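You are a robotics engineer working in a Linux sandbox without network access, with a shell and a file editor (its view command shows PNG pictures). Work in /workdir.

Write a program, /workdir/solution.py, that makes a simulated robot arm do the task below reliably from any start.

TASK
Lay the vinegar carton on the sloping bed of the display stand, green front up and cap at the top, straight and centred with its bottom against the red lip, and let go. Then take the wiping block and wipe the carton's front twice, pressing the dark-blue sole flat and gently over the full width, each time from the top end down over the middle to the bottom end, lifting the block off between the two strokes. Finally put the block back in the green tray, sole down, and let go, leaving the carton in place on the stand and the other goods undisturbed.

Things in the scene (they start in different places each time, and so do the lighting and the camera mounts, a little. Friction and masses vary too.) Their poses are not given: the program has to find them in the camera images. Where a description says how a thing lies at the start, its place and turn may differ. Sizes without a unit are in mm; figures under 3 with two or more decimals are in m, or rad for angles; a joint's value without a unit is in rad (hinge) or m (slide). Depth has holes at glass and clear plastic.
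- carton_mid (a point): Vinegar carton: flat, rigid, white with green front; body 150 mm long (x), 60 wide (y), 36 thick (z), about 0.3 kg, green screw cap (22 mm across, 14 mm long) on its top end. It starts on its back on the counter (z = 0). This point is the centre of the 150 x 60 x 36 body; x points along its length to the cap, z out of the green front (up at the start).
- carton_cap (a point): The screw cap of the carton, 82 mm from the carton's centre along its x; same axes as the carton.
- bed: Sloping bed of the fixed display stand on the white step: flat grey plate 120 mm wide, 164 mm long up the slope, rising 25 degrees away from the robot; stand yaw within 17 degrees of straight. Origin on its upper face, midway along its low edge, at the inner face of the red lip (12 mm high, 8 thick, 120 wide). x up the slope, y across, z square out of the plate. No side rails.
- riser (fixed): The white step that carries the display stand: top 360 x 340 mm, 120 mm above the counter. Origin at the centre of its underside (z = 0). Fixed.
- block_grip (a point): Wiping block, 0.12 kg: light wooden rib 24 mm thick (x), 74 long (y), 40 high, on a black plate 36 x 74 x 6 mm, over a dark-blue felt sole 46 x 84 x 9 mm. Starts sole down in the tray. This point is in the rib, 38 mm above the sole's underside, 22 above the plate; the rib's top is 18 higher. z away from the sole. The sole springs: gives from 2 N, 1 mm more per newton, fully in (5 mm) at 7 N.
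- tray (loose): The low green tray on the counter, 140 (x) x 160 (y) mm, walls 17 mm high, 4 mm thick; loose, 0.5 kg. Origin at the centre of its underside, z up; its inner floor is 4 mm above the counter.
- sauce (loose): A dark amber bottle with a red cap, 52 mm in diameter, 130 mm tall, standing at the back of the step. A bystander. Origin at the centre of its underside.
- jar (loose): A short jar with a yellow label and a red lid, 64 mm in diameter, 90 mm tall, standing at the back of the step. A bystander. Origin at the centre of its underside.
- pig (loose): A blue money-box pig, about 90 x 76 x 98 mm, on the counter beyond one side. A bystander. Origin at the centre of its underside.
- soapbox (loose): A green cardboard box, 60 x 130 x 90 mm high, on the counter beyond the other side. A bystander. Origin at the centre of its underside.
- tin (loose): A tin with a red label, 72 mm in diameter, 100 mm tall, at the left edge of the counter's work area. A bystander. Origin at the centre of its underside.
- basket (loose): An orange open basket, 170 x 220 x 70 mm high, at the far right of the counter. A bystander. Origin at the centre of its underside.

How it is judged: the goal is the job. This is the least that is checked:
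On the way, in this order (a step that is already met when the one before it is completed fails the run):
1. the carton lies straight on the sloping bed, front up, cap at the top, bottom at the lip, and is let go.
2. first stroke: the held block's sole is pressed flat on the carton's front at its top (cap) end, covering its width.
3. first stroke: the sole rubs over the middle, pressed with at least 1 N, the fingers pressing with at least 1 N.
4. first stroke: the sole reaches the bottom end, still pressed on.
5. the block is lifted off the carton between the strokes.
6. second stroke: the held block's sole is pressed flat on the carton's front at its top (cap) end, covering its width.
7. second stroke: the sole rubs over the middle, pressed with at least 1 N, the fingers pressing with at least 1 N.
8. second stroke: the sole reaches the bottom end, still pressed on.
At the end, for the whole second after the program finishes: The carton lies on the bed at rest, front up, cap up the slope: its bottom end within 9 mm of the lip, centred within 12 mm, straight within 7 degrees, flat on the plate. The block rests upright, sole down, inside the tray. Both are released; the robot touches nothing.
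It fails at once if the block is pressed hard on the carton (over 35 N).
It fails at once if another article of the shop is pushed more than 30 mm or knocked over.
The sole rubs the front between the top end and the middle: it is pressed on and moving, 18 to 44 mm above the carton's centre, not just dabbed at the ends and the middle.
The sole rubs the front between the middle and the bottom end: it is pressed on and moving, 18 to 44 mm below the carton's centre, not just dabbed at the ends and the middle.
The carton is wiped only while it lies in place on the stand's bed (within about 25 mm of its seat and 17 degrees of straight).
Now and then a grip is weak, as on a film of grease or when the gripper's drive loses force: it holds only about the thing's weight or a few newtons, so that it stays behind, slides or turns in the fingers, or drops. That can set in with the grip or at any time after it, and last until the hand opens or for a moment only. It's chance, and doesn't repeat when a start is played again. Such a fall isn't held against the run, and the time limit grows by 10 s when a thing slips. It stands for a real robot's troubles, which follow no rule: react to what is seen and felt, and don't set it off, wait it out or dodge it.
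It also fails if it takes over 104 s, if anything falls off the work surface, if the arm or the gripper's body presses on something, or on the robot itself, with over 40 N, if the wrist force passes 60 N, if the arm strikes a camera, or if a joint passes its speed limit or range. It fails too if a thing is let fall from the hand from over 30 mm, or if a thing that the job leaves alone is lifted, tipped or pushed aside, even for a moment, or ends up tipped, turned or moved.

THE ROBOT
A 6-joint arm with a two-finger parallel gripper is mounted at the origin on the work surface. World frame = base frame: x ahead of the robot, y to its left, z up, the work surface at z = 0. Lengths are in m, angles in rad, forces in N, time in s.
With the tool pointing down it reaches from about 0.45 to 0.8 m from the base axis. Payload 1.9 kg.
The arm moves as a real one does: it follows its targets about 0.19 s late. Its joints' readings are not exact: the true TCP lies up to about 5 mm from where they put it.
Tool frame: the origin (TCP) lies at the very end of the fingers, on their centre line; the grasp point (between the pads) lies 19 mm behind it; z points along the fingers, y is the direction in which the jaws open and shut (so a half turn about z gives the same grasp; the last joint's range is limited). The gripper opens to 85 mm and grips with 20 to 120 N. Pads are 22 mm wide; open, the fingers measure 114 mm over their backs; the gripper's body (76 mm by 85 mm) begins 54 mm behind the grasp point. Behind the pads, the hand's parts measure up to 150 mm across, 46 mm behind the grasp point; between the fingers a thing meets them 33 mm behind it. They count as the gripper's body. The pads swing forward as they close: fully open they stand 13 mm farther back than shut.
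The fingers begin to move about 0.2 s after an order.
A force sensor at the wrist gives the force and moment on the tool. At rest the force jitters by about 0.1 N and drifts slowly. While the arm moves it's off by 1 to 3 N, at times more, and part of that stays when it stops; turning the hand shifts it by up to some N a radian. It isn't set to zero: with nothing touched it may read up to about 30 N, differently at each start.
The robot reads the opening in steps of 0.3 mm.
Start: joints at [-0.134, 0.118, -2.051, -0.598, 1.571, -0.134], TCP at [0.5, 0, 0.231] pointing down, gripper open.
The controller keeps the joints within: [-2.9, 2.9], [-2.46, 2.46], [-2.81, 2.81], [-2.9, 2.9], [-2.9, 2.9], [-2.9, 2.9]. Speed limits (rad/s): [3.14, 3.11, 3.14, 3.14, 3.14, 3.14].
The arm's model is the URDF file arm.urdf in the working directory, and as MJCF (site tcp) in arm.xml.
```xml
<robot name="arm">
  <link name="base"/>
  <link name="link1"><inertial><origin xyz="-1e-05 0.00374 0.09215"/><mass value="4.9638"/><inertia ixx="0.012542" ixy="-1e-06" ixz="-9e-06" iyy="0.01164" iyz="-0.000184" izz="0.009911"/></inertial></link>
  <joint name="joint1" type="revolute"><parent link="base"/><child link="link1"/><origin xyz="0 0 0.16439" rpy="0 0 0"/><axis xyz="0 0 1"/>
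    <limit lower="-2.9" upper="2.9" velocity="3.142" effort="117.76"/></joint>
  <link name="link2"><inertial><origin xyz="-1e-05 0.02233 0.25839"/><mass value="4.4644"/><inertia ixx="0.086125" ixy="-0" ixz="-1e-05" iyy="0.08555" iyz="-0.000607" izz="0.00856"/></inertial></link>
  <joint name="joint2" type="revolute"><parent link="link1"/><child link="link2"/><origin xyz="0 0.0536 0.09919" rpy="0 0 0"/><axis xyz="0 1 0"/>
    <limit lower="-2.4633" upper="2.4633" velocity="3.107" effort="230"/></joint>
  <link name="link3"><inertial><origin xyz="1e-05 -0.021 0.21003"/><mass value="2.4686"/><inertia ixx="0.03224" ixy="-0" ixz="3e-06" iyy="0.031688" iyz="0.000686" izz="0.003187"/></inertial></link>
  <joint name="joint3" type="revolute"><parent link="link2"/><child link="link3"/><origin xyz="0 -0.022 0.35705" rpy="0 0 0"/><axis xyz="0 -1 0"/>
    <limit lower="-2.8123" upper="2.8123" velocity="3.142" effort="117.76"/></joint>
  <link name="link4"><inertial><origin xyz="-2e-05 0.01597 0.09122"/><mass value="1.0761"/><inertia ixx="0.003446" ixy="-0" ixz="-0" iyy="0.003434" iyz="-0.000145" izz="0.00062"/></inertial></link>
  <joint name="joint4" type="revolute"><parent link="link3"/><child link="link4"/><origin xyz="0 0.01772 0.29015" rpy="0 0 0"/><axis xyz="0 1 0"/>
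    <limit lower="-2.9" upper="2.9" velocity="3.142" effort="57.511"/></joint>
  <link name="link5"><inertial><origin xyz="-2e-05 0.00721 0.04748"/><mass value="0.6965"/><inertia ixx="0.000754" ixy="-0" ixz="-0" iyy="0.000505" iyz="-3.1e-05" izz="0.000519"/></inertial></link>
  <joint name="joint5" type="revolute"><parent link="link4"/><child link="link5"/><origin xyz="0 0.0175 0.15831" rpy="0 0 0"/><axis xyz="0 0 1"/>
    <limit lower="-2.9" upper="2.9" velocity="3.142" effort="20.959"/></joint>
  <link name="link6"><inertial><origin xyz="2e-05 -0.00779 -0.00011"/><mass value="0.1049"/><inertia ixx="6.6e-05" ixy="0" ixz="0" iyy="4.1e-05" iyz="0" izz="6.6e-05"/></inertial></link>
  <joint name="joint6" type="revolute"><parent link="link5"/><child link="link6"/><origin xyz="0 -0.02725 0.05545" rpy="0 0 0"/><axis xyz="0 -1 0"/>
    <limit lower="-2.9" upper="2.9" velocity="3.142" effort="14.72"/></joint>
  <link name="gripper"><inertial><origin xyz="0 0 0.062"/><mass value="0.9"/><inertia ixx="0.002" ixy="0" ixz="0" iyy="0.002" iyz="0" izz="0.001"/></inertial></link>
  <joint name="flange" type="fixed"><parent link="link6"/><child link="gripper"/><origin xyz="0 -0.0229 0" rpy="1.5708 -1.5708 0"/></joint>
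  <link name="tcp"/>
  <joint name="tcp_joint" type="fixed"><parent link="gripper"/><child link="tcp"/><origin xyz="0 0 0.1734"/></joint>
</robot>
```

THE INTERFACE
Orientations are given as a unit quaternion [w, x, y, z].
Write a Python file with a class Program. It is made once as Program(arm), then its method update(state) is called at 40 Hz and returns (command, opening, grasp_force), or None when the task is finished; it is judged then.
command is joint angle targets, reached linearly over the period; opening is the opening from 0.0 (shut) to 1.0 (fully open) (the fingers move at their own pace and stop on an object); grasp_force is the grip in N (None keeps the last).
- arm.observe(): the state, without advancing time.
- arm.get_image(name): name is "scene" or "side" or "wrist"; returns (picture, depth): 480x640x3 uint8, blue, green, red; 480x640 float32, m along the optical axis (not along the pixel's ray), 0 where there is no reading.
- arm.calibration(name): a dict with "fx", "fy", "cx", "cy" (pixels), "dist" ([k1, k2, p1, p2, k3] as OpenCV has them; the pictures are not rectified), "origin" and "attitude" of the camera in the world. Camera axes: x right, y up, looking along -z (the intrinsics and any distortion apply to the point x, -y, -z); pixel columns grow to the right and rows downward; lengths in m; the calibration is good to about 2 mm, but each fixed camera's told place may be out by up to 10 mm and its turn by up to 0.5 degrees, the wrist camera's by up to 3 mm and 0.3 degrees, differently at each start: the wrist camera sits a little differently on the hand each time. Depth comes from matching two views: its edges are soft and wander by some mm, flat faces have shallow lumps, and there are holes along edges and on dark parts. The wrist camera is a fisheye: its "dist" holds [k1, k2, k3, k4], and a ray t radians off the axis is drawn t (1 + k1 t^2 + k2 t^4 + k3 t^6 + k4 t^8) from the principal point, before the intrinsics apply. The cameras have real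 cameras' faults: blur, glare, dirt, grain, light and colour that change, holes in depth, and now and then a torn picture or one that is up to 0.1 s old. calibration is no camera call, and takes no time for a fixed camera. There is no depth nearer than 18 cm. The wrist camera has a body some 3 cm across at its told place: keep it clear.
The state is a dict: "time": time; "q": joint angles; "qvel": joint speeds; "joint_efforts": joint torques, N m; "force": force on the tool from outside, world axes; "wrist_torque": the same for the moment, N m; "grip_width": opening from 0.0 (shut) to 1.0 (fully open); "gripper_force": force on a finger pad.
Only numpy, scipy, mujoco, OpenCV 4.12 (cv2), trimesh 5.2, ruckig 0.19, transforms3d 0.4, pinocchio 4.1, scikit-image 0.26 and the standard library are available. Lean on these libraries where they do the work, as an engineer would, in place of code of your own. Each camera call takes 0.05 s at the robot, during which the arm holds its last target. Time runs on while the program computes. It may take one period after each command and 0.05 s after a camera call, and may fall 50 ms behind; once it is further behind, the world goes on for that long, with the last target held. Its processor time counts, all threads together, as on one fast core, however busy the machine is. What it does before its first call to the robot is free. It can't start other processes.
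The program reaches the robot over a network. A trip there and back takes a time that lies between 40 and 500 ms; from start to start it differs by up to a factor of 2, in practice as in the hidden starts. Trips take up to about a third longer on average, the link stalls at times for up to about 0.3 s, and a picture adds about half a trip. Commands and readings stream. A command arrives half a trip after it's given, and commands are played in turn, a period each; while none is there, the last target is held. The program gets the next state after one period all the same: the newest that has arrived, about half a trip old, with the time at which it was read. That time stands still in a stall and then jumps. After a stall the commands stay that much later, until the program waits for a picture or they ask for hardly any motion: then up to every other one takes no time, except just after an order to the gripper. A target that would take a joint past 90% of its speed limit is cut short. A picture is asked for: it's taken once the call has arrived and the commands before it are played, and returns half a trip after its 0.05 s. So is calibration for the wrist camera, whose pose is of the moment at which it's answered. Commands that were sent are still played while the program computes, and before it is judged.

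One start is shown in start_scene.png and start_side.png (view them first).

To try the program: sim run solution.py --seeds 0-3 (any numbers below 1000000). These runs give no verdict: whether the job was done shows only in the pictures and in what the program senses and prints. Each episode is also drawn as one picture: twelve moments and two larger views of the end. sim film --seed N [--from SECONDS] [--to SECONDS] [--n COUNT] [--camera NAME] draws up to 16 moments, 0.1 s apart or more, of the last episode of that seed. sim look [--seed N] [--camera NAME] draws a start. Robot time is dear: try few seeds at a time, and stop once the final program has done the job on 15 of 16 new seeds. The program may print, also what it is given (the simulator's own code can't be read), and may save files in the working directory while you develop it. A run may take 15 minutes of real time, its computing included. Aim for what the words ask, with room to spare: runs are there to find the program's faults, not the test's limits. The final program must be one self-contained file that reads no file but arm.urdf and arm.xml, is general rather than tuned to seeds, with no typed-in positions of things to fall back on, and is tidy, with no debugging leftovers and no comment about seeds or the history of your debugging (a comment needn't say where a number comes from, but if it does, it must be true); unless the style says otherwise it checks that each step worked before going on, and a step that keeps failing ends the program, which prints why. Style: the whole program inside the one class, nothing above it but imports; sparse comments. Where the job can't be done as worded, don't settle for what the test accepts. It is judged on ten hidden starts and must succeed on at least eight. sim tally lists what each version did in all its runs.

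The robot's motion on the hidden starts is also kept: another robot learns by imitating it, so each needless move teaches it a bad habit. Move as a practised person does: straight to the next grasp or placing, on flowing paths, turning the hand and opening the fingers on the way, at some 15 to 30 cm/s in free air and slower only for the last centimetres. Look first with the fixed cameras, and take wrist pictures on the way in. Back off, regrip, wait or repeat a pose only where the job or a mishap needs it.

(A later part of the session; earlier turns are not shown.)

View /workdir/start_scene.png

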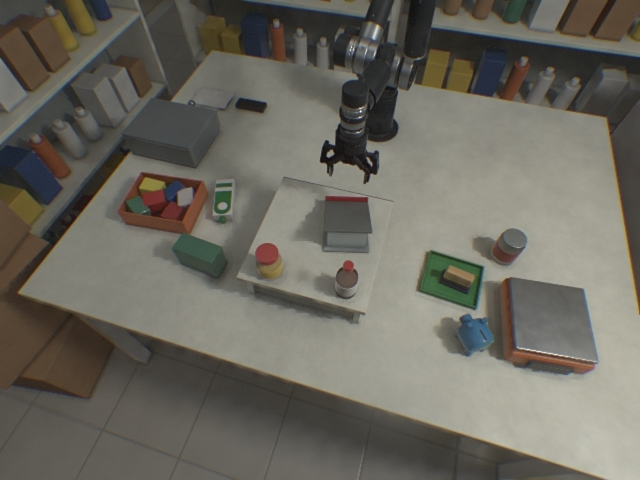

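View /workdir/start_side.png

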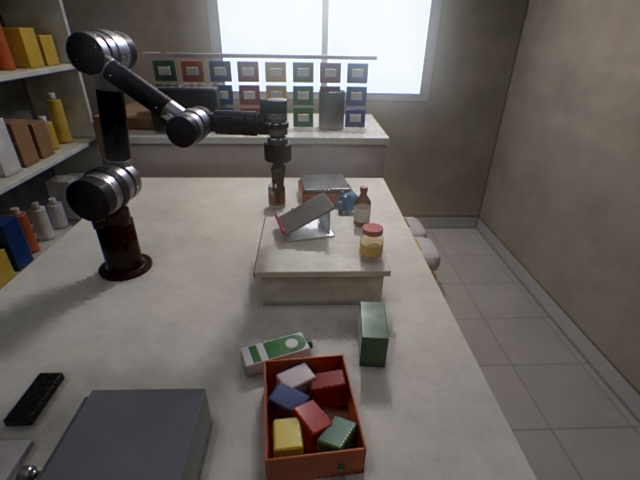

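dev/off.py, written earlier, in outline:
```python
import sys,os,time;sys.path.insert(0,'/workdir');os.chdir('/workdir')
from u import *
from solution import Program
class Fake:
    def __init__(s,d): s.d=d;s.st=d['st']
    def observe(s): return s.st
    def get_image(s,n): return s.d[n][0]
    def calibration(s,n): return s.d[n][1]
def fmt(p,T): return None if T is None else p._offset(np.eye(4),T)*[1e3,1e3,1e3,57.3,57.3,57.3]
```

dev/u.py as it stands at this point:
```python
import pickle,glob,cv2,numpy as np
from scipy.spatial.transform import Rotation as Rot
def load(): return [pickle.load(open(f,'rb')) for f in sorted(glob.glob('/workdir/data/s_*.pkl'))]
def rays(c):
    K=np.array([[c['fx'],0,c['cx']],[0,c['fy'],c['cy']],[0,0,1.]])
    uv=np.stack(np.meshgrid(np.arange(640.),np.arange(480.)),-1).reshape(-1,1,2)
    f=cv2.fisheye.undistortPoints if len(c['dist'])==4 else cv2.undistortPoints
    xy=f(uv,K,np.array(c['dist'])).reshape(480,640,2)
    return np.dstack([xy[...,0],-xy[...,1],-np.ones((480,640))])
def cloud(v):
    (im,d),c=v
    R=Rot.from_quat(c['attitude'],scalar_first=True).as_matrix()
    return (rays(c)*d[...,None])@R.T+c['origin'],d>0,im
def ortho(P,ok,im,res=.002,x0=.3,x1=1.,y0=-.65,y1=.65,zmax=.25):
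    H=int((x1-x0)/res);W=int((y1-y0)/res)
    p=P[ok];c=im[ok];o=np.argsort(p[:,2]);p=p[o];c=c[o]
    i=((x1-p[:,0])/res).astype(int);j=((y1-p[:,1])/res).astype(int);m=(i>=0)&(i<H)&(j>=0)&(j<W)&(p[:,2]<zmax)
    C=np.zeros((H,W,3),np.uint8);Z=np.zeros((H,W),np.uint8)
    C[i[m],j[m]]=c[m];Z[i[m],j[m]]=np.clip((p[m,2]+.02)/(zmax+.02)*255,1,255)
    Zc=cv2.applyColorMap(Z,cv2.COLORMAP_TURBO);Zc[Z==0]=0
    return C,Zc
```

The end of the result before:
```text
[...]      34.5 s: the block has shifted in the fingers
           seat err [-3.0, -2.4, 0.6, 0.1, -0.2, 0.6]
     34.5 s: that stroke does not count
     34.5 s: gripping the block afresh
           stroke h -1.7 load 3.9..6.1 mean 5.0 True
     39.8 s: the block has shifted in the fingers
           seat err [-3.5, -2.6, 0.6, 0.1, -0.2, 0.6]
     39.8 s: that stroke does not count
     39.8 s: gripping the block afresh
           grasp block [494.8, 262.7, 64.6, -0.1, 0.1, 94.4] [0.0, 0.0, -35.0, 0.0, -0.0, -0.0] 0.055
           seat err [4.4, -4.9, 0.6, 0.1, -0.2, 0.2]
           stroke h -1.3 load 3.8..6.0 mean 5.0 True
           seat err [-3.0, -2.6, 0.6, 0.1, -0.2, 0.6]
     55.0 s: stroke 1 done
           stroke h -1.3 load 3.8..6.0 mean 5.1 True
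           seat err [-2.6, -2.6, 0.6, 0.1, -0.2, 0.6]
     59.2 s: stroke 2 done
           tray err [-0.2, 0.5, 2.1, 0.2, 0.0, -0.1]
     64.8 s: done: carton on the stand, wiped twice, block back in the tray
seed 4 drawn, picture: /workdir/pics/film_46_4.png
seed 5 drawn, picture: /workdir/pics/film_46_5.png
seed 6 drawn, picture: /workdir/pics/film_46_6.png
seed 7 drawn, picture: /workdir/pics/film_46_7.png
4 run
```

```bash
cd /workdir/dev; cat >> u.py <<'E'
def run(f):
    o=[]
    with open(f,'rb') as h:
        try:
            while True:o.append(pickle.load(h))
        except Exception: pass
    return [x[1] for x in o if x[0]=='log'],[x[1:] for x in o if x[0]=='pic']
E
cat > v8.py <<'E'
from off import *
out=[]
for f in sorted(glob.glob('data/r_*')):
    log,pics=run(f)
    w=pics[1];a=Fake({'st':w[3],'wrist':(w[1],w[2])});p=Program(a);p._say=lambda t:0
    of=p._fit;R=[]
    def fit(*x): r=of(*x);R.append(r);return r
    p._fit=fit
    for n,r,c,st,tag in [x for x in pics if '_inspect' in x[4]][:3]:
        a.d[n]=(r,c);a.st=st;p.block.grip=p._shift(z=.035);R.clear();_,v=p._measure_grip(p.block)
        print([(fmt(p,np.linalg.inv(p.hand)@x[0])[[0,1,2,4]],round(x[1],2)) for x in R])
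        im=cv2.remap(r[0],*v.lens.maps,1)[240:600,250:440];L=cv2.cvtColor((v.light[240:600,250:440]/.7*255).astype('u1'),8)
        out.append(np.hstack([cv2.normalize(im,None,0,255,cv2.NORM_MINMAX),L]))
cv2.imwrite('pics/a.png',cv2.resize(np.vstack([np.hstack(out[i:i+3]) for i in range(0,12,3)]),None,fx=1.4,fy=1.4))
E
python v8.py
```

View /workdir/pics/a.png

```text
[(array([-1.3,  0.2, 29.9, -0. ]), np.float64(0.74)), (array([ 2.1,  0.6, 22.4, 10.2]), np.float64(0.78))]
[(array([ 7.9, -0.7, 36.2, -0. ]), np.float64(0.8)), (array([ 6.6,  0.1, 30.3,  0.4]), np.float64(0.82))]
[(array([ 8.3, -0.9, 37.7,  0. ]), np.float64(0.78)), (array([ 7.8,  0. , 29.5,  2.8]), np.float64(0.82))]
[(array([-2.9, -0.4, 30.2,  0. ]), np.float64(0.8)), (array([ 0.4, -0.4, 27.5,  7.4]), np.float64(0.81))]
[(array([-2.9, -0.3, 29.9,  0. ]), np.float64(0.85)), (array([-0.7, -0.2, 27.3,  5.8]), np.float64(0.85))]
[(array([-2.9, -0.3, 29.7,  0. ]), np.float64(0.84)), (array([-0.3, -0.2, 27.3,  6.3]), np.float64(0.85))]
[(array([-1.3,  0.1, 33.2, -0. ]), np.float64(0.76)), (array([ 1.3,  1. , 26.8,  8.6]), np.float64(0.77))]
[(array([-0.6, -0.1, 35.3, -0. ]), np.float64(0.73)), (array([ 1.2,  0.5, 27.9,  8.1]), np.float64(0.77))]
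[(array([-0.7, -0. , 33.8, -0. ]), np.float64(0.75)), (array([ 1.2,  0.3, 28.1,  6.9]), np.float64(0.77))]
[(array([-0.6, -0.8, 37.3, -0. ]), np.float64(0.79)), (array([-2.9,  0. , 31.2, -0.8]), np.float64(0.79))]
[(array([-1.3, -0.8, 35.1,  0. ]), np.float64(0.77)), (array([-2.6,  0.4, 26. ,  3.2]), np.float64(0.79))]
[(array([-1.2, -1.1, 32.6, -0. ]), np.float64(0.78)), (array([ 0.1,  0.3, 19.4,  9.4]), np.float64(0.83))]
```

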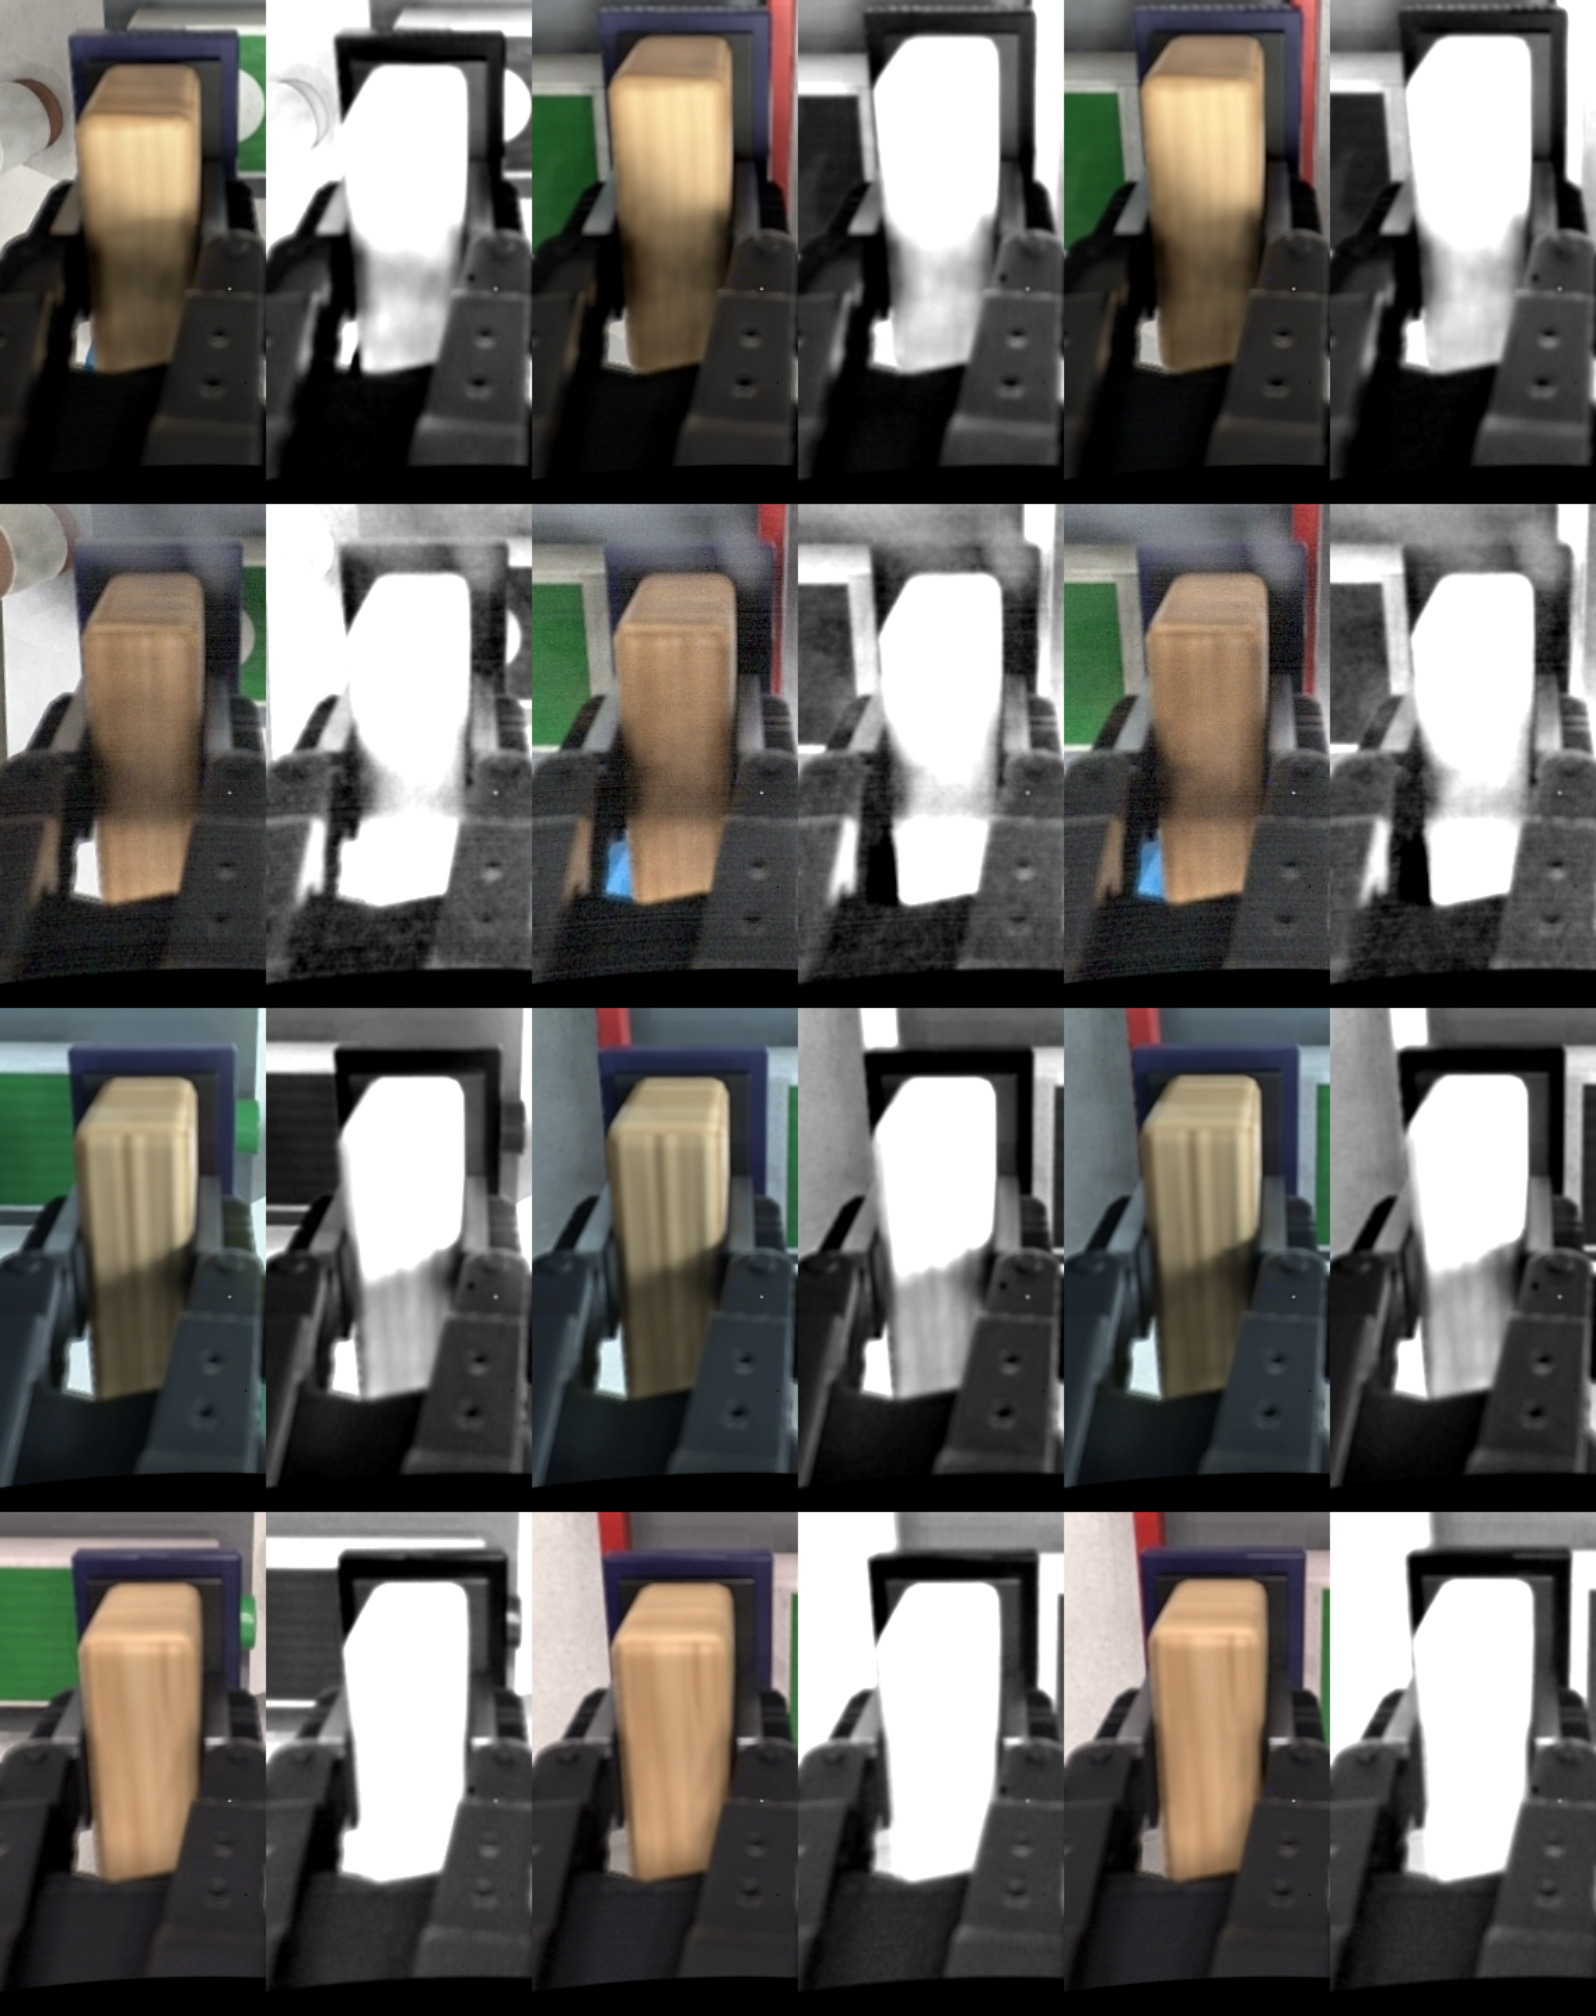

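```bash
cd /workdir/dev; cat > tl.py <<'E'
import sys
from u import *
np.set_printoptions(precision=1,suppress=True,linewidth=200)
f=sys.argv[1];f=glob.glob(f'/workdir/data/r_*{f}*')[0];log,pics=run(f)
if len(sys.argv)==2:
    last=None;i0=0
    for i,l in enumerate(log+[dict(tag='end',time=0)]):
        if l['tag']!=last:
            if last is not None:
                seg=log[i0:i];F=np.array([x['force'] for x in seg]);C=np.array([x['cmd'][:3] for x in seg])
                print('%6.2f %4.2f'%(seg[0]['time'],len(seg)/40),last.ljust(55),C[-1]*1e3,'vmax %.2f'%(np.linalg.norm(np.diff(C,axis=0),axis=1).max()*40 if len(C)>1 else 0),'dF %.1f'%np.linalg.norm(F-F[0],axis=1).max())
            last=l['tag'];i0=i
else:
    for l in [l for l in log if float(sys.argv[2])<l['time']<float(sys.argv[3])][::int(sys.argv[4])]:
        print('%.2f'%l['time'],l['tag'][-28:].ljust(28),l['cmd'][:3]*1e3,(l['act']-l['cmd'])[:3]*1e3,l['force']-l['tare'],l['wrist_torque']*100,'%.1f %.1f'%(l['grip_width']*85,l['gripper_force']))
E
python tl.py 8968000768 81.8 86.5 3; python tl.py 9003423357; python tl.py 9110133945 3 11 4
```

```text
81.81 _pick/_move                  [470.8 388.6  62.2] [-4.   8.  69.2] [0.6 0.7 1.6] [ 6.3 19.7  0.5] 55.0 0.0
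81.88 _pick/_move                  [470.9 388.7  52.5] [-2.6  6.1 62.7] [-0.4  0.1  0.2] [ 4.9 18.4 -0.3] 55.0 0.0
81.96 _pick/_move                  [470.9 388.7  45.5] [-1.5  4.7 53.6] [0.3 0.3 0.8] [ 4.3 18.6  0.8] 55.0 0.0
82.04 _pick/_move                  [470.9 388.8  40.1] [-1.1  3.7 42.3] [-0.5 -0.4  0.9] [ 4.9 19.6 -0. ] 55.0 0.0
82.11 _pick/_move                  [470.9 388.8  34.9] [-1.   3.2 36.1] [-1.5  0.8  0.9] [ 4.8 19.1  0.6] 55.0 0.0
82.17 _pick/_move                  [470.9 388.8  30. ] [-1.   3.  31.3] [-0.7 -0.   1.4] [ 5.2 18.9  0.3] 55.0 0.0
82.27 _pick/_hold                  [470.9 388.8  27.5] [-0.9  2.9 23.8] [0.2 0.8 0.7] [ 5.1 18.6  0.1] 55.0 0.0
82.34 _pick/_hold                  [470.9 388.8  27. ] [-0.7  2.6 17.6] [-0.2  0.1  2.2] [ 5.1 19.3  0.3] 55.0 0.0
82.42 _pick/_close                 [470.9 388.8  27. ] [-0.4  1.9 11.6] [0.3 0.4 1.8] [ 5.4 18.5  0.5] 55.0 0.0
82.47 _pick/_close                 [470.9 388.8  27. ] [-0.3  1.4  7.9] [0.2 0.3 1.7] [ 5.6 19.3  0.5] 55.0 0.0
82.50 _pick/_close                 [470.9 388.8  27. ] [-0.3  1.1  5.9] [0.1 1.1 0.8] [ 5.6 18.2 -0.1] 55.0 0.0
82.64 _pick/_close                 [470.9 388.8  27. ] [-0.1  0.3  1.4] [0.1 0.3 1.2] [ 5.3 20.   1.1] 55.0 0.0
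82.71 _pick/_close                 [470.9 388.8  27. ] [0.1 0.2 1. ] [-0.2  0.2  1.7] [ 6.  18.9 -0.3] 49.1 0.0
82.79 _pick/_close                 [470.9 388.8  27. ] [0.3 0.2 0.9] [0.1 0.1 1.7] [ 5.1 18.9 -0.3] 36.8 0.0
82.86 _pick/_close                 [470.9 388.8  27. ] [0.3 0.2 0.8] [-0.3  0.   1.8] [ 5.1 18.8 -0. ] 26.8 0.0
82.94 _use_block/_carry/_move      [470.9 388.8  27.1] [0.3 0.2 0.6] [-0.8 -0.1  3. ] [-4.1 32.9  0.2] 23.2 61.7
83.02 _use_block/_carry/_move      [470.9 388.8  28.4] [ 0.3  0.2 -0.8] [-0.4  0.2  2.9] [ 0.9 25.7  0.5] 23.2 61.7
83.08 _use_block/_carry/_move      [470.9 388.8  33.5] [ 0.3  0.2 -5.9] [0.1 0.5 3.1] [ 5.4 19.7 -0.1] 23.2 61.7
83.17 _use_block/_carry/_move      [470.9 388.7  43.6] [  0.3   0.3 -16.1] [0.4 0.8 3. ] [13.8 10.1 -0.2] 23.5 35.4
83.23 _use_block/_carry/_move      [470.8 388.6  58.7] [  0.3   0.4 -31.3] [0.3 0.7 3.1] [12.8 10.8 -0.5] 23.5 25.1
83.30 _use_block/_carry/_hold      [470.8 388.5  74.8] [  0.3   0.4 -47.4] [0.5 0.8 2.4] [13.5  7.2 -0. ] 23.5 24.5
83.38 _use_block/_carry/_hold      [470.8 388.5  80.9] [ -0.6  -0.2 -52. ] [ 0.2  0.1 -0.5] [ 6.1 18.3 -0.3] 23.5 24.2
83.47 _use_block/_carry/_hold      [470.8 388.5  81. ] [ -1.5  -0.8 -44.9] [-0.9  0.2 -0.2] [ 5.5 18.7 -0.1] 23.5 24.2
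83.53 _use_block/_carry/_hold      [470.8 388.5  81. ] [ -1.4  -0.8 -34.1] [ 0.2 -0.9  0.8] [ 6.3 17.9 -0.3] 23.5 24.2
83.61 _use_block/_carry/_hold      [470.8 388.5  81. ] [ -1.5  -0.9 -20.7] [-0.4 -1.9  1.2] [ 4.5 18.8  0.6] 23.5 24.2
83.69 _use_block/_carry/_hold      [470.8 388.5  81. ] [-1.4 -0.8 -9.6] [-0.9 -0.4  1.2] [ 4.5 19.   0.7] 23.5 24.2
84.03 _carry/_set_down/_feel/_move [470.8 388.5  80.8] [-0.8 -0.5 -1.7] [-0.2  0.1  0.2] [ 5.5 19.2  0.6] 23.5 24.2
84.10 _carry/_set_down/_feel/_move [470.8 388.5  78.5] [-0.6 -0.3  1.2] [-0.2  0.2  0.1] [ 5.8 18.3  0.4] 23.5 24.2
84.17 _carry/_set_down/_feel/_move [470.8 388.6  72.2] [-0.4 -0.3  7.9] [-0.1 -0.   0. ] [ 5.6 18.7 -0.5] 23.5 24.2
84.24 _carry/_set_down/_feel/_move [470.8 388.6  64.3] [-0.3 -0.2 16.1] [0.1 0.1 0. ] [ 5.5 18.1  0. ] 23.5 24.2
84.33 _carry/_set_down/_feel/_move [470.8 388.6  58.3] [-0.3 -0.3 22. ] [0.  0.1 0.1] [ 4.2 18.7  0.3] 23.5 24.2
84.41 _carry/_set_down/_feel/_move [470.9 388.7  53.7] [ 0.5  0.2 25.5] [ 0.2 -0.   0.4] [ 4.7 19.8 -0. ] 23.5 24.2
84.47 _carry/_set_down/_feel/_move [470.9 388.7  49.2] [ 1.4  0.8 26. ] [0.3 0.1 0.3] [ 6.2 19.   0.5] 23.5 24.2
84.54 _carry/_set_down/_feel/_move [470.9 388.7  45.5] [ 1.7  1.  23.7] [-0.   0.7 -0.3] [ 5.7 18.6 -0.3] 23.5 24.2
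84.63 _carry/_set_down/_feel/_move [470.9 388.7  43.7] [ 1.2  0.6 16.9] [-0.4 -0.4 -0.4] [ 5.3 19.   0.5] 23.5 24.2
84.70 _carry/_set_down/_feel/_move [470.9 388.7  42.9] [ 0.7  0.3 12.4] [ 0.1 -0.3  0. ] [ 5.2 19.   0. ] 23.5 24.2
84.78 _carry/_set_down/_feel/_move [470.9 388.7  42.2] [0.4 0.1 8.4] [ 0.2  0.  -0.2] [ 5.1 18.5  0.4] 23.5 24.2
84.83 _carry/_set_down/_feel/_move [470.9 388.8  41.4] [ 0.2 -0.   6.3] [-0.1  0.6 -0. ] [ 5.3 18.6  0.2] 23.5 24.2
84.93 _carry/_set_down/_feel/_move [470.9 388.8  40.7] [ 0.1 -0.1  4.1] [-0.  -0.1 -0.1] [ 4.8 19.2 -0.2] 23.5 24.2
85.01 _carry/_set_down/_feel/_move [470.9 388.8  39.9] [ 0.2 -0.   3.7] [-0.3 -0.1  0.3] [ 5.4 19.2  0.3] 23.5 24.2
85.08 _carry/_set_down/_feel/_move [470.9 388.8  39.2] [0.3 0.  3.7] [-0.2 -0.1  0.3] [ 5.  19.4  0.5] 23.5 24.2
85.14 _carry/_set_down/_feel/_move [470.9 388.8  38.4] [0.3 0.  3.8] [0.  0.  0.3] [ 5.3 19.  -0.9] 23.5 24.2
85.23 _carry/_set_down/_feel/_move [470.9 388.8  37.7] [ 0.2 -0.   3.5] [-0.1  0.1  0.3] [ 5.3 19.1 -0. ] 23.5 24.2
85.31 _carry/_set_down/_feel/_move [470.9 388.8  36.9] [ 0.2 -0.   3.5] [-0.2 -0.1  0.4] [ 5.6 19.   0.1] 23.5 24.2
85.38 _carry/_set_down/_feel/_move [470.9 388.8  36.2] [ 0.2 -0.1  3.5] [-0.2 -0.1  0.1] [ 4.6 19.   0.6] 23.5 24.2
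85.45 _carry/_set_down/_feel/_move [470.9 388.8  35.4] [ 0.1 -0.1  3.4] [-0.1 -0.3  0.2] [ 4.7 18.9  0.6] 23.5 24.2
85.52 _carry/_set_down/_feel/_move [470.9 388.8  34.7] [ 0.1 -0.1  3.5] [-0.3  0.  -0. ] [ 5.2 19.  -0.3] 23.5 24.2
85.60 _carry/_set_down/_feel/_move [470.9 388.8  34. ] [ 0.1 -0.1  3.3] [ 0.2 -0.2  0.2] [ 4.6 18.6  0.2] 23.5 24.2
85.68 block/_carry/_set_down/_feel [470.9 388.8  33.5] [ 0.1 -0.1  2.9] [-0.1 -0.2  0.3] [ 5.2 19.6 -0.3] 23.5 24.2
85.75 block/_carry/_set_down/_feel [470.9 388.8  33.3] [ 0.1 -0.2  2.4] [-0.1 -0.4  0.2] [ 5.5 18.2 -0.3] 23.5 24.2
85.81 block/_carry/_set_down/_feel [470.9 388.8  33.3] [ 0.  -0.2  1.8] [ 0.3  0.1 -0.3] [ 5.4 19.3 -0.4] 23.5 24.2
85.89 block/_carry/_set_down/_feel [470.9 388.8  33.3] [ 0.  -0.2  1. ] [ 0.1 -0.2 -0.1] [ 5.8 18.6  0.2] 23.5 24.2
85.96 block/_carry/_set_down/_feel [470.9 388.8  33.3] [-0.  -0.2  0.5] [-0.1 -0.2 -0.2] [ 6.  18.9  0.2] 23.5 24.2
86.05 block/_carry/_set_down/_feel [470.9 388.8  33.3] [-0.  -0.2  0.1] [ 0.1 -0.   0. ] [ 4.4 18.2  0. ] 23.5 24.2
86.12 block/_carry/_set_down/_feel [470.9 388.8  33.3] [-0.  -0.2 -0. ] [-0.1 -0.1  0. ] [ 5.6 18.7  0.8] 23.5 24.2
86.20 block/_carry/_set_down/_feel [470.9 388.8  33.3] [-0.  -0.2 -0. ] [ 0.1 -0.1 -0. ] [ 5.7 19.   0.2] 23.5 24.2
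86.28 _use_block/_carry/_release   [470.9 388.8  33.3] [ 0.  -0.2 -0. ] [-0.   0.1  0.1] [ 4.8 19.   0.9] 23.5 24.2
86.35 _use_block/_carry/_release   [470.9 388.8  33.3] [ 0.  -0.2 -0. ] [ 0.  -0.1  0.1] [ 6.  19.  -0.2] 23.5 24.2
86.42 _use_block/_carry/_release   [470.9 388.8  33.3] [ 0.  -0.2 -0. ] [-0.  -0.1  0.2] [ 4.6 19.8  0.5] 23.5 24.2
86.48 _use_block/_carry/_release   [470.9 388.8  33.3] [-0.  -0.2 -0.1] [-0.  -0.1  0. ] [ 5.6 19.4 -0.3] 23.5 24.2
  0.06 1.85 _seat_carton/_locate/_move                              [512.6 352.9 165.1] vmax 0.26 dF 3.2
  2.44 0.40 _seat_carton/_locate/_hold                              [512.6 353.  161.8] vmax 0.04 dF 2.9
  2.84 1.15 _seat_carton/_pick/_move                                [514.7 348.9  11.3] vmax 0.22 dF 1.6
  4.33 0.15 _seat_carton/_pick/_hold                                [514.7 348.9   8.8] vmax 0.03 dF 1.0
  4.47 0.57 _seat_carton/_pick/_close                               [514.7 348.9   8.8] vmax 0.00 dF 5.6
  5.05 2.23 _seat_carton/_lay_carton/_carry/_move                   [620.2 117.8 238. ] vmax 0.27 dF 5.2
  7.28 0.15 _seat_carton/_lay_carton/_hold                          [621.8 117.1 235.3] vmax 0.04 dF 2.2
  7.43 1.27 _seat_carton/_lay_carton/_set_down/_feel/_move          [641.1 120.3 190. ] vmax 0.12 dF 2.5
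  8.98 1.07 _seat_carton/_lay_carton/_feel/_move                    [631.1 119.1 189.5] vmax 0.03 dF 21.3
 10.06 0.42 _seat_carton/_lay_carton/_release                       [634.4 119.5 191.1] vmax 0.03 dF 11.4
 10.47 0.90 _seat_carton/_locate/_move                              [563.  110.5 327.1] vmax 0.27 dF 2.8
 11.38 0.40 _seat_carton/_locate/_hold                              [561.7 110.3 329.5] vmax 0.03 dF 2.7
 11.78 2.40 _locate/_move                                           [ 531.4 -285.9  188.8] vmax 0.27 dF 4.4
 14.48 0.40 _locate/_hold                                           [ 531.4 -285.9  185. ] vmax 0.04 dF 3.0
 14.88 1.18 _pick/_move                                             [ 524.  -300.    31.8] vmax 0.22 dF 3.1
 16.38 0.15 _pick/_hold                                             [ 524.  -300.    29.1] vmax 0.03 dF 0.9
 16.54 0.70 _pick/_close                                            [ 524.  -300.    29.1] vmax 0.00 dF 1.4
 17.24 2.85 _use_block/_carry/_move                                 [647.1 117.7 297.4] vmax 0.27 dF 4.6
 20.08 0.25 _use_block/_wipe/_hold                                  [648.9 119.5 294.6] vmax 0.04 dF 1.5
 20.33 0.42 _use_block/_wipe/_move                                  [661.6 123.2 271.2] vmax 0.10 dF 2.1
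 21.15 0.82 _use_block/_wipe/_press                                 [666.9 124.  260.4] vmax 0.04 dF 2.9
 21.97 1.80 _use_block/_wipe/_stroke                                [561.9 112.2 212.4] vmax 0.11 dF 4.8
 23.78 1.02 _use_block/_wipe/_move                                  [661.3 123.4 271.4] vmax 0.22 dF 5.8
 25.10 0.88 _use_block/_wipe/_press                                 [666.8 124.  260.5] vmax 0.04 dF 4.5
 25.98 1.80 _use_block/_wipe/_stroke                                [561.8 112.2 212.6] vmax 0.11 dF 4.5
 27.78 3.60 _use_block/_set_down/_feel/_move                        [ 535.7 -279.2   25.5] vmax 0.27 dF 9.0
 31.68 0.47 _use_block/_release                                     [ 535.7 -279.2   29.6] vmax 0.04 dF 4.2
 32.14 0.90 _locate/_move                                           [ 531.3 -270.5  185.5] vmax 0.27 dF 2.6
 33.05 0.40 _locate/_hold                                           [ 531.2 -270.3  189.1] vmax 0.04 dF 2.0
 33.45 0.03                                                         [ 531.2 -270.3  189.1] vmax 0.00 dF 0.0
3.01 _seat_carton/_pick/_move     [ 518.8 -263.1  156. ] [-0.8  1.4  6.9] [ 1.8 -5.9  0.6] [-11.7  -4.3  -7.1] 84.8 0.0
3.12 _seat_carton/_pick/_move     [ 521.5 -266.1  142.9] [-3.7  4.5 19.5] [ 2.  -5.9  0.6] [-13.2  -5.5  -6.7] 84.8 0.0
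3.22 _seat_carton/_pick/_move     [ 525.4 -270.5  124.1] [-7.7  8.7 37.7] [ 2.  -5.7  0.9] [-12.5  -4.9  -7.8] 84.8 0.0
3.32 _seat_carton/_pick/_move     [ 529.6 -275.2  104.3] [-11.8  12.7  54.2] [ 1.6 -5.8  1.5] [-12.3  -4.2  -7.6] 84.8 0.0
3.42 _seat_carton/_pick/_move     [ 533.5 -279.4   84.3] [-14.8  16.   64.6] [ 0.7 -5.   1.9] [-11.5  -1.9  -7.1] 84.8 0.0
3.51 _seat_carton/_pick/_move     [ 536.4 -280.9   63.4] [-14.8  14.4  72.4] [ 1.6 -5.4  1.3] [-14.8  -4.1  -7.7] 84.8 0.0
3.61 _seat_carton/_pick/_move     [ 537.6 -279.5   45. ] [-12.4   8.8  72.9] [ 1.1 -5.4 -0. ] [-18.2  -4.   -7.7] 84.8 0.0
3.69 _seat_carton/_pick/_move     [ 537.9 -277.5   32. ] [-9.7  3.1 69.7] [ 2.3 -6.5  1.2] [-20.1  -3.5  -8. ] 84.8 0.0
3.80 _seat_carton/_pick/_move     [ 538.1 -276.1   23.8] [-6.  -2.2 56.3] [ 1.6 -5.7  0.9] [-23.8  -4.   -8.7] 84.8 0.0
3.91 _seat_carton/_pick/_move     [ 538.3 -274.9   16.9] [-3.9 -4.4 41.7] [ 1.  -7.6  1. ] [-25.1  -3.5  -9.6] 84.8 0.0
4.00 _seat_carton/_pick/_move     [ 538.4 -273.9   10.7] [-3.4 -4.5 32.3] [ 2.3 -6.1  0.3] [-22.9  -3.6  -7.8] 84.8 0.0
4.12 _seat_carton/_pick/_hold     [ 538.5 -273.5    8.4] [-2.6 -4.5 21.1] [ 0.7 -7.3 -0. ] [-23.2  -2.8  -8.7] 84.8 0.0
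4.21 _seat_carton/_pick/_close    [ 538.5 -273.5    8.4] [-1.8 -4.8 14.6] [ 1.3 -6.7  0.3] [-23.1  -3.   -8.4] 84.8 0.0
4.30 _seat_carton/_pick/_close    [ 538.5 -273.5    8.4] [-1.  -4.4  9.1] [ 1.3 -6.   0.8] [-23.8  -2.2  -8.3] 84.8 0.0
4.41 _seat_carton/_pick/_close    [ 538.5 -273.5    8.4] [-0.2 -2.8  3.9] [ 1.8 -6.4  0.6] [-23.7  -2.7  -8.8] 84.8 0.0
4.52 _seat_carton/_pick/_close    [ 538.5 -273.5    8.4] [-0.1 -1.3  1.4] [ 1.4 -5.9  0.7] [-23.   -2.1  -8.2] 84.8 0.0
4.62 _seat_carton/_pick/_close    [ 538.5 -273.5    8.4] [ 0.1 -0.8  0.9] [ 1.5 -5.8  0.7] [-23.2  -2.7  -9.2] 79.5 0.0
4.71 _seat_carton/_pick/_close    [ 538.5 -273.5    8.4] [ 0.6 -0.2  0.9] [ 2.2 -4.4  3.7] [18.2 -9.3 -9.1] 67.3 1.0
4.81 ton/_lay_carton/_carry/_move [ 538.5 -273.5    8.4] [ 1.5 -0.5  1.7] [-2.5 -3.8 16.1] [14.8 72.2 -3.2] 60.3 60.9
4.92 ton/_lay_carton/_carry/_move [ 538.4 -273.9   10.8] [ 1.5 -0.1 -0.7] [-3.5 -3.9 17. ] [19.8 89.7 -0.7] 60.3 60.7
5.01 ton/_lay_carton/_carry/_move [ 538.2 -275.6   20.8] [  1.7   1.6 -10.7] [-3.6 -3.8 16.9] [19.  89.5 -0.9] 60.3 60.7
5.10 ton/_lay_carton/_carry/_move [ 537.8 -278.7   39.6] [  2.2   4.7 -29.5] [-3.6 -3.5 16.9] [20.  89.2 -0.6] 60.3 60.7
5.21 ton/_lay_carton/_carry/_move [ 537.2 -283.    64.9] [  2.7   9.  -54.7] [-1.2 -5.   9. ] [-10.9  53.   -8.1] 60.3 61.9
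5.31 ton/_lay_carton/_carry/_move [ 536.6 -287.5   91.5] [  1.7  14.7 -79.7] [ 1.1 -6.4 -4.9] [-34.    0.5  -8.3] 60.0 63.8
5.39 ton/_lay_carton/_carry/_move [ 536.  -292.   118.1] [  1.3  19.9 -98.2] [ 2.3 -6.  -4.1] [-33.2  -5.1  -8.4] 60.0 63.8
5.52 ton/_lay_carton/_carry/_move [ 535.4 -296.4  144.8] [   1.    22.  -101.7] [ 1.2 -4.5 -2.1] [-33.6  -1.1  -8.3] 60.0 63.8
5.61 ton/_lay_carton/_carry/_move [ 535.3 -299.1  171.5] [   1.6   20.7 -105.8] [ 2.2 -5.9 -4.6] [-34.9  -2.4  -8.2] 60.0 63.8
5.70 ton/_lay_carton/_carry/_move [ 536.6 -296.5  197.9] [   0.5   13.9 -109. ] [ 2.2 -6.8 -4.5] [-34.9  -1.4  -8.5] 60.0 63.8
5.82 ton/_lay_carton/_carry/_move [ 540.  -286.   221.3] [  -3.2   -1.4 -104.6] [ 0.  -6.7 -2.5] [-34.7  -2.9  -8.9] 60.0 63.8
5.91 ton/_lay_carton/_carry/_move [ 545.3 -267.9  238.1] [ -9.  -22.9 -99.2] [ 1.  -6.2 -3.8] [-38.   -0.2  -7.9] 60.0 63.8
6.01 ton/_lay_carton/_carry/_move [ 551.6 -245.7  247.9] [-14.7 -47.2 -82.8] [ 1.9 -6.1 -2. ] [-37.8  -2.2  -8.2] 60.0 63.8
6.08 ton/_lay_carton/_carry/_move [ 558.2 -221.9  252.7] [-20.9 -71.1 -67.8] [ 1.4 -8.3 -3. ] [-45.7   3.   -8.9] 60.0 63.8
6.21 ton/_lay_carton/_carry/_move [ 564.8 -197.6  254.1] [-23.7 -86.9 -38.8] [ 1.5 -6.9 -0.9] [-44.6  -1.  -10.9] 60.0 63.9
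6.30 ton/_lay_carton/_carry/_move [ 571.5 -173.2  254.3] [-26.  -96.4 -22.8] [-0.2 -7.2 -1.1] [-33.8   7.8  -9.3] 60.0 63.8
6.41 ton/_lay_carton/_carry/_move [ 578.2 -148.9  254.1] [-26.1 -97.7 -10.9] [ 2.  -6.8 -2.4] [-25.6   9.9 -10.6] 60.0 63.8
6.51 ton/_lay_carton/_carry/_move [ 585.1 -124.6  253.5] [-26.7 -98.9  -4.9] [ 0.3 -6.1 -2.4] [-22.   16.7 -10.3] 60.0 63.8
6.62 ton/_lay_carton/_carry/_move [ 592.4 -100.4  252. ] [-26.9 -97.1  -1.2] [ 2.9 -6.7 -0.6] [-16.5  20.7  -9.8] 60.0 63.8
6.71 ton/_lay_carton/_carry/_move [600.2 -77.2 249. ] [-28.7 -98.1   2.2] [ 0.9 -6.2 -3.1] [-13.1  25.6 -10.5] 60.0 63.8
6.81 ton/_lay_carton/_carry/_move [607.4 -59.5 244. ] [-29.2 -91.5   9. ] [ 0.8 -6.7 -1.7] [ -9.7  30.5 -10.8] 60.0 63.8
6.91 ton/_lay_carton/_carry/_move [612.5 -51.6 237.8] [-27.2 -75.2  16.2] [ 1.3 -5.9 -2.1] [ -4.4  35.1 -10.9] 60.0 63.8
7.02 eat_carton/_lay_carton/_hold [614.3 -50.6 234.7] [-21.1 -50.4  17.4] [ 0.4 -4.9 -1.5] [  0.3  40.  -10.9] 60.0 63.8
7.43 carton/_set_down/_feel/_move [614.4 -50.6 234.4] [-1.4 -0.9  0.6] [ 0.1 -0.1  0.2] [  8.4  49.3 -10.3] 60.0 63.9
7.52 carton/_set_down/_feel/_move [615.4 -51.2 232.3] [-1.8  0.   2.7] [-0.   0.1  0.3] [  8.1  48.8 -11.3] 60.0 63.9
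7.63 carton/_set_down/_feel/_move [619.1 -53.3 224.3] [-5.1  2.2 10.8] [ 0.1 -0.1 -0.1] [  7.6  49.5 -12. ] 60.0 63.9
7.72 carton/_set_down/_feel/_move [623.3 -55.7 215.1] [-9.2  4.7 19.7] [ 0.1 -0.  -0.1] [  7.6  50.  -11.3] 60.0 63.9
7.83 carton/_set_down/_feel/_move [626.1 -56.8 209.1] [-11.7   5.7  24.7] [ 0.   0.  -0.1] [  6.3  48.3 -12.2] 60.0 63.9
7.93 carton/_set_down/_feel/_move [628.5 -57.5 203.7] [-12.7   6.2  24.7] [-0.2 -0.1 -0.5] [  8.   53.3 -11.6] 60.0 63.9
8.03 carton/_set_down/_feel/_move [630.3 -58.  199.7] [-11.1   6.1  21.6] [ 0.3 -0.4 -0.1] [  7.5  49.7 -11.7] 60.0 63.9
8.12 carton/_set_down/_feel/_move [630.9 -58.2 198.3] [-8.   5.1 15.1] [ 0.1  0.3 -0.3] [  8.6  50.2 -11.4] 60.0 63.9
8.22 carton/_set_down/_feel/_move [631.3 -58.3 197.4] [-5.6  3.4 10.2] [ 0.7 -0.   0.1] [  7.7  50.2 -10.8] 60.0 63.9
8.32 carton/_set_down/_feel/_move [631.7 -58.4 196.5] [-3.6  2.   6.9] [-0.1  0.1 -0.3] [  6.5  48.8 -12.5] 60.0 63.9
8.43 carton/_set_down/_feel/_move [632.1 -58.5 195.6] [-2.4  1.1  4.5] [-0.3  0.1  0.2] [  6.7  50.7 -12.2] 60.0 63.9
8.53 carton/_set_down/_feel/_move [632.5 -58.6 194.7] [-1.9  0.7  3.9] [-1.   0.2  1.1] [ 10.5  51.3 -10.1] 60.0 63.9
8.63 rton/_lay_carton/_feel/_move [631.6 -58.4 196.6] [-0.1  0.3  2.1] [-7.2  1.3  8. ] [ 31.4 111.7  -0. ] 60.0 64.1
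8.73 rton/_lay_carton/_feel/_move [630.2 -58.  198.2] [ 2.1 -0.2  0.6] [-13.2   2.   13.3] [ 47.8 159.4   3.7] 60.0 64.3
8.83 rton/_lay_carton/_feel/_move [629.4 -57.7 197.8] [ 3.6 -0.5  1.2] [-18.    3.3  18.2] [ 63.6 200.4   9.7] 60.0 64.4
8.93 rton/_lay_carton/_feel/_move [628.5 -57.5 197.4] [ 4.7 -0.8  1.7] [-17.7   3.2  18. ] [ 63.8 196.1  10.6] 60.0 64.3
9.02 rton/_lay_carton/_feel/_move [627.6 -57.2 197. ] [ 5.6 -1.   2.3] [-10.8   3.1  11.3] [ 59.3 137.9  13.4] 60.0 64.0
9.13 rton/_lay_carton/_feel/_move [626.8 -57.  196.6] [ 6.2 -1.3  3. ] [ 0.2 -0.2  2.9] [ 10.2  31.3 -10.2] 60.0 63.8
9.22 rton/_lay_carton/_feel/_move [625.9 -56.7 196.1] [ 5.7 -1.3  2.7] [-0.1  0.2  3.7] [ 12.2  23.5 -10.2] 60.0 63.9
9.33 rton/_lay_carton/_feel/_move [625.  -56.4 195.7] [ 4.6 -1.2  2.2] [-0.2 -0.1  5.1] [12.2 12.7 -9.4] 60.0 64.0
9.43 rton/_lay_carton/_feel/_move [624.1 -56.2 195.3] [ 4.2 -1.2  1.9] [-0.5  0.1  7.5] [13.9 -4.8 -7.4] 60.0 64.0
9.49 rton/_lay_carton/_feel/_move [623.3 -55.9 194.9] [ 4.3 -1.3  2. ] [-0.3  0.1  7.4] [15.8 -3.4 -7.2] 60.0 63.9
9.63 rton/_lay_carton/_feel/_move [622.5 -55.7 194.5] [ 3.5 -1.2  1.6] [-0.4  0.5  7.5] [14.4 -3.6 -8. ] 60.0 63.9
9.72 _carton/_lay_carton/_release [622.3 -55.6 194.4] [ 3.  -1.2  1.4] [ 7.3 -1.5  6.8] [ -17.2 -128.9   -8.7] 60.0 63.7
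9.83 _carton/_lay_carton/_release [624.4 -56.3 195.4] [ 0.5 -0.5  0.8] [10.1 -2.3  6.8] [ -41.6 -176.2   -1.9] 60.0 63.8
9.90 _carton/_lay_carton/_release [625.3 -56.5 195.8] [-0.7 -0.2  0.7] [12.2 -3.   7.7] [ -54.1 -213.2   -0.5] 60.0 63.9
10.03 _carton/_lay_carton/_release [625.3 -56.5 195.8] [-1.1 -0.2  1.2] [13.9 -3.3  8.9] [ -71.7 -257.4    3.5] 60.0 63.9
10.13 _carton/_lay_carton/_release [625.3 -56.5 195.8] [-1.1 -0.2  1.2] [11.6 -4.7  7.3] [ -99.3 -210.6    3.9] 60.7 42.1
10.22 _seat_carton/_locate/_move   [625.2 -56.5 196. ] [-1.5 -0.1 -0.2] [-0.   0.2  4. ] [ -1.4  23.  -12.1] 72.6 0.0
10.33 _seat_carton/_locate/_move   [623.4 -55.9 199.5] [ 0.  -0.6 -4.7] [-0.2 -0.1  3.6] [ -0.9  23.8 -12.5] 84.8 0.0
10.43 _seat_carton/_locate/_move   [617.8 -54.  210.4] [  6.5  -2.6 -14.9] [ 0.2 -0.3  4.1] [ -0.9  23.6 -11.7] 84.8 0.0
10.53 _seat_carton/_locate/_move   [608.1 -50.8 228.9] [ 16.6  -5.9 -33. ] [-0.  -0.1  4.3] [ -2.   22.3 -11.3] 84.8 0.0
10.62 _seat_carton/_locate/_move   [596.1 -46.8 252.1] [ 28.4  -9.9 -56.3] [-0.2 -0.1  3.6] [ -1.   24.9 -11.3] 84.8 0.0
10.73 _seat_carton/_locate/_move   [583.8 -42.7 275.8] [ 39.2 -13.9 -73.8] [ 0.1 -0.   3.5] [ -1.1  22.2 -12.1] 84.8 0.0
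10.83 _seat_carton/_locate/_move   [572.  -38.8 298.5] [ 44.9 -16.7 -84.9] [ 0.2 -0.1  4.6] [ -2.2  23.9 -12.2] 84.8 0.0
10.93 _seat_carton/_locate/_move   [563.  -35.8 315.7] [ 44.8 -16.9 -84. ] [0.6 0.2 2.6] [ -1.3  23.1 -12.1] 84.8 0.0
```

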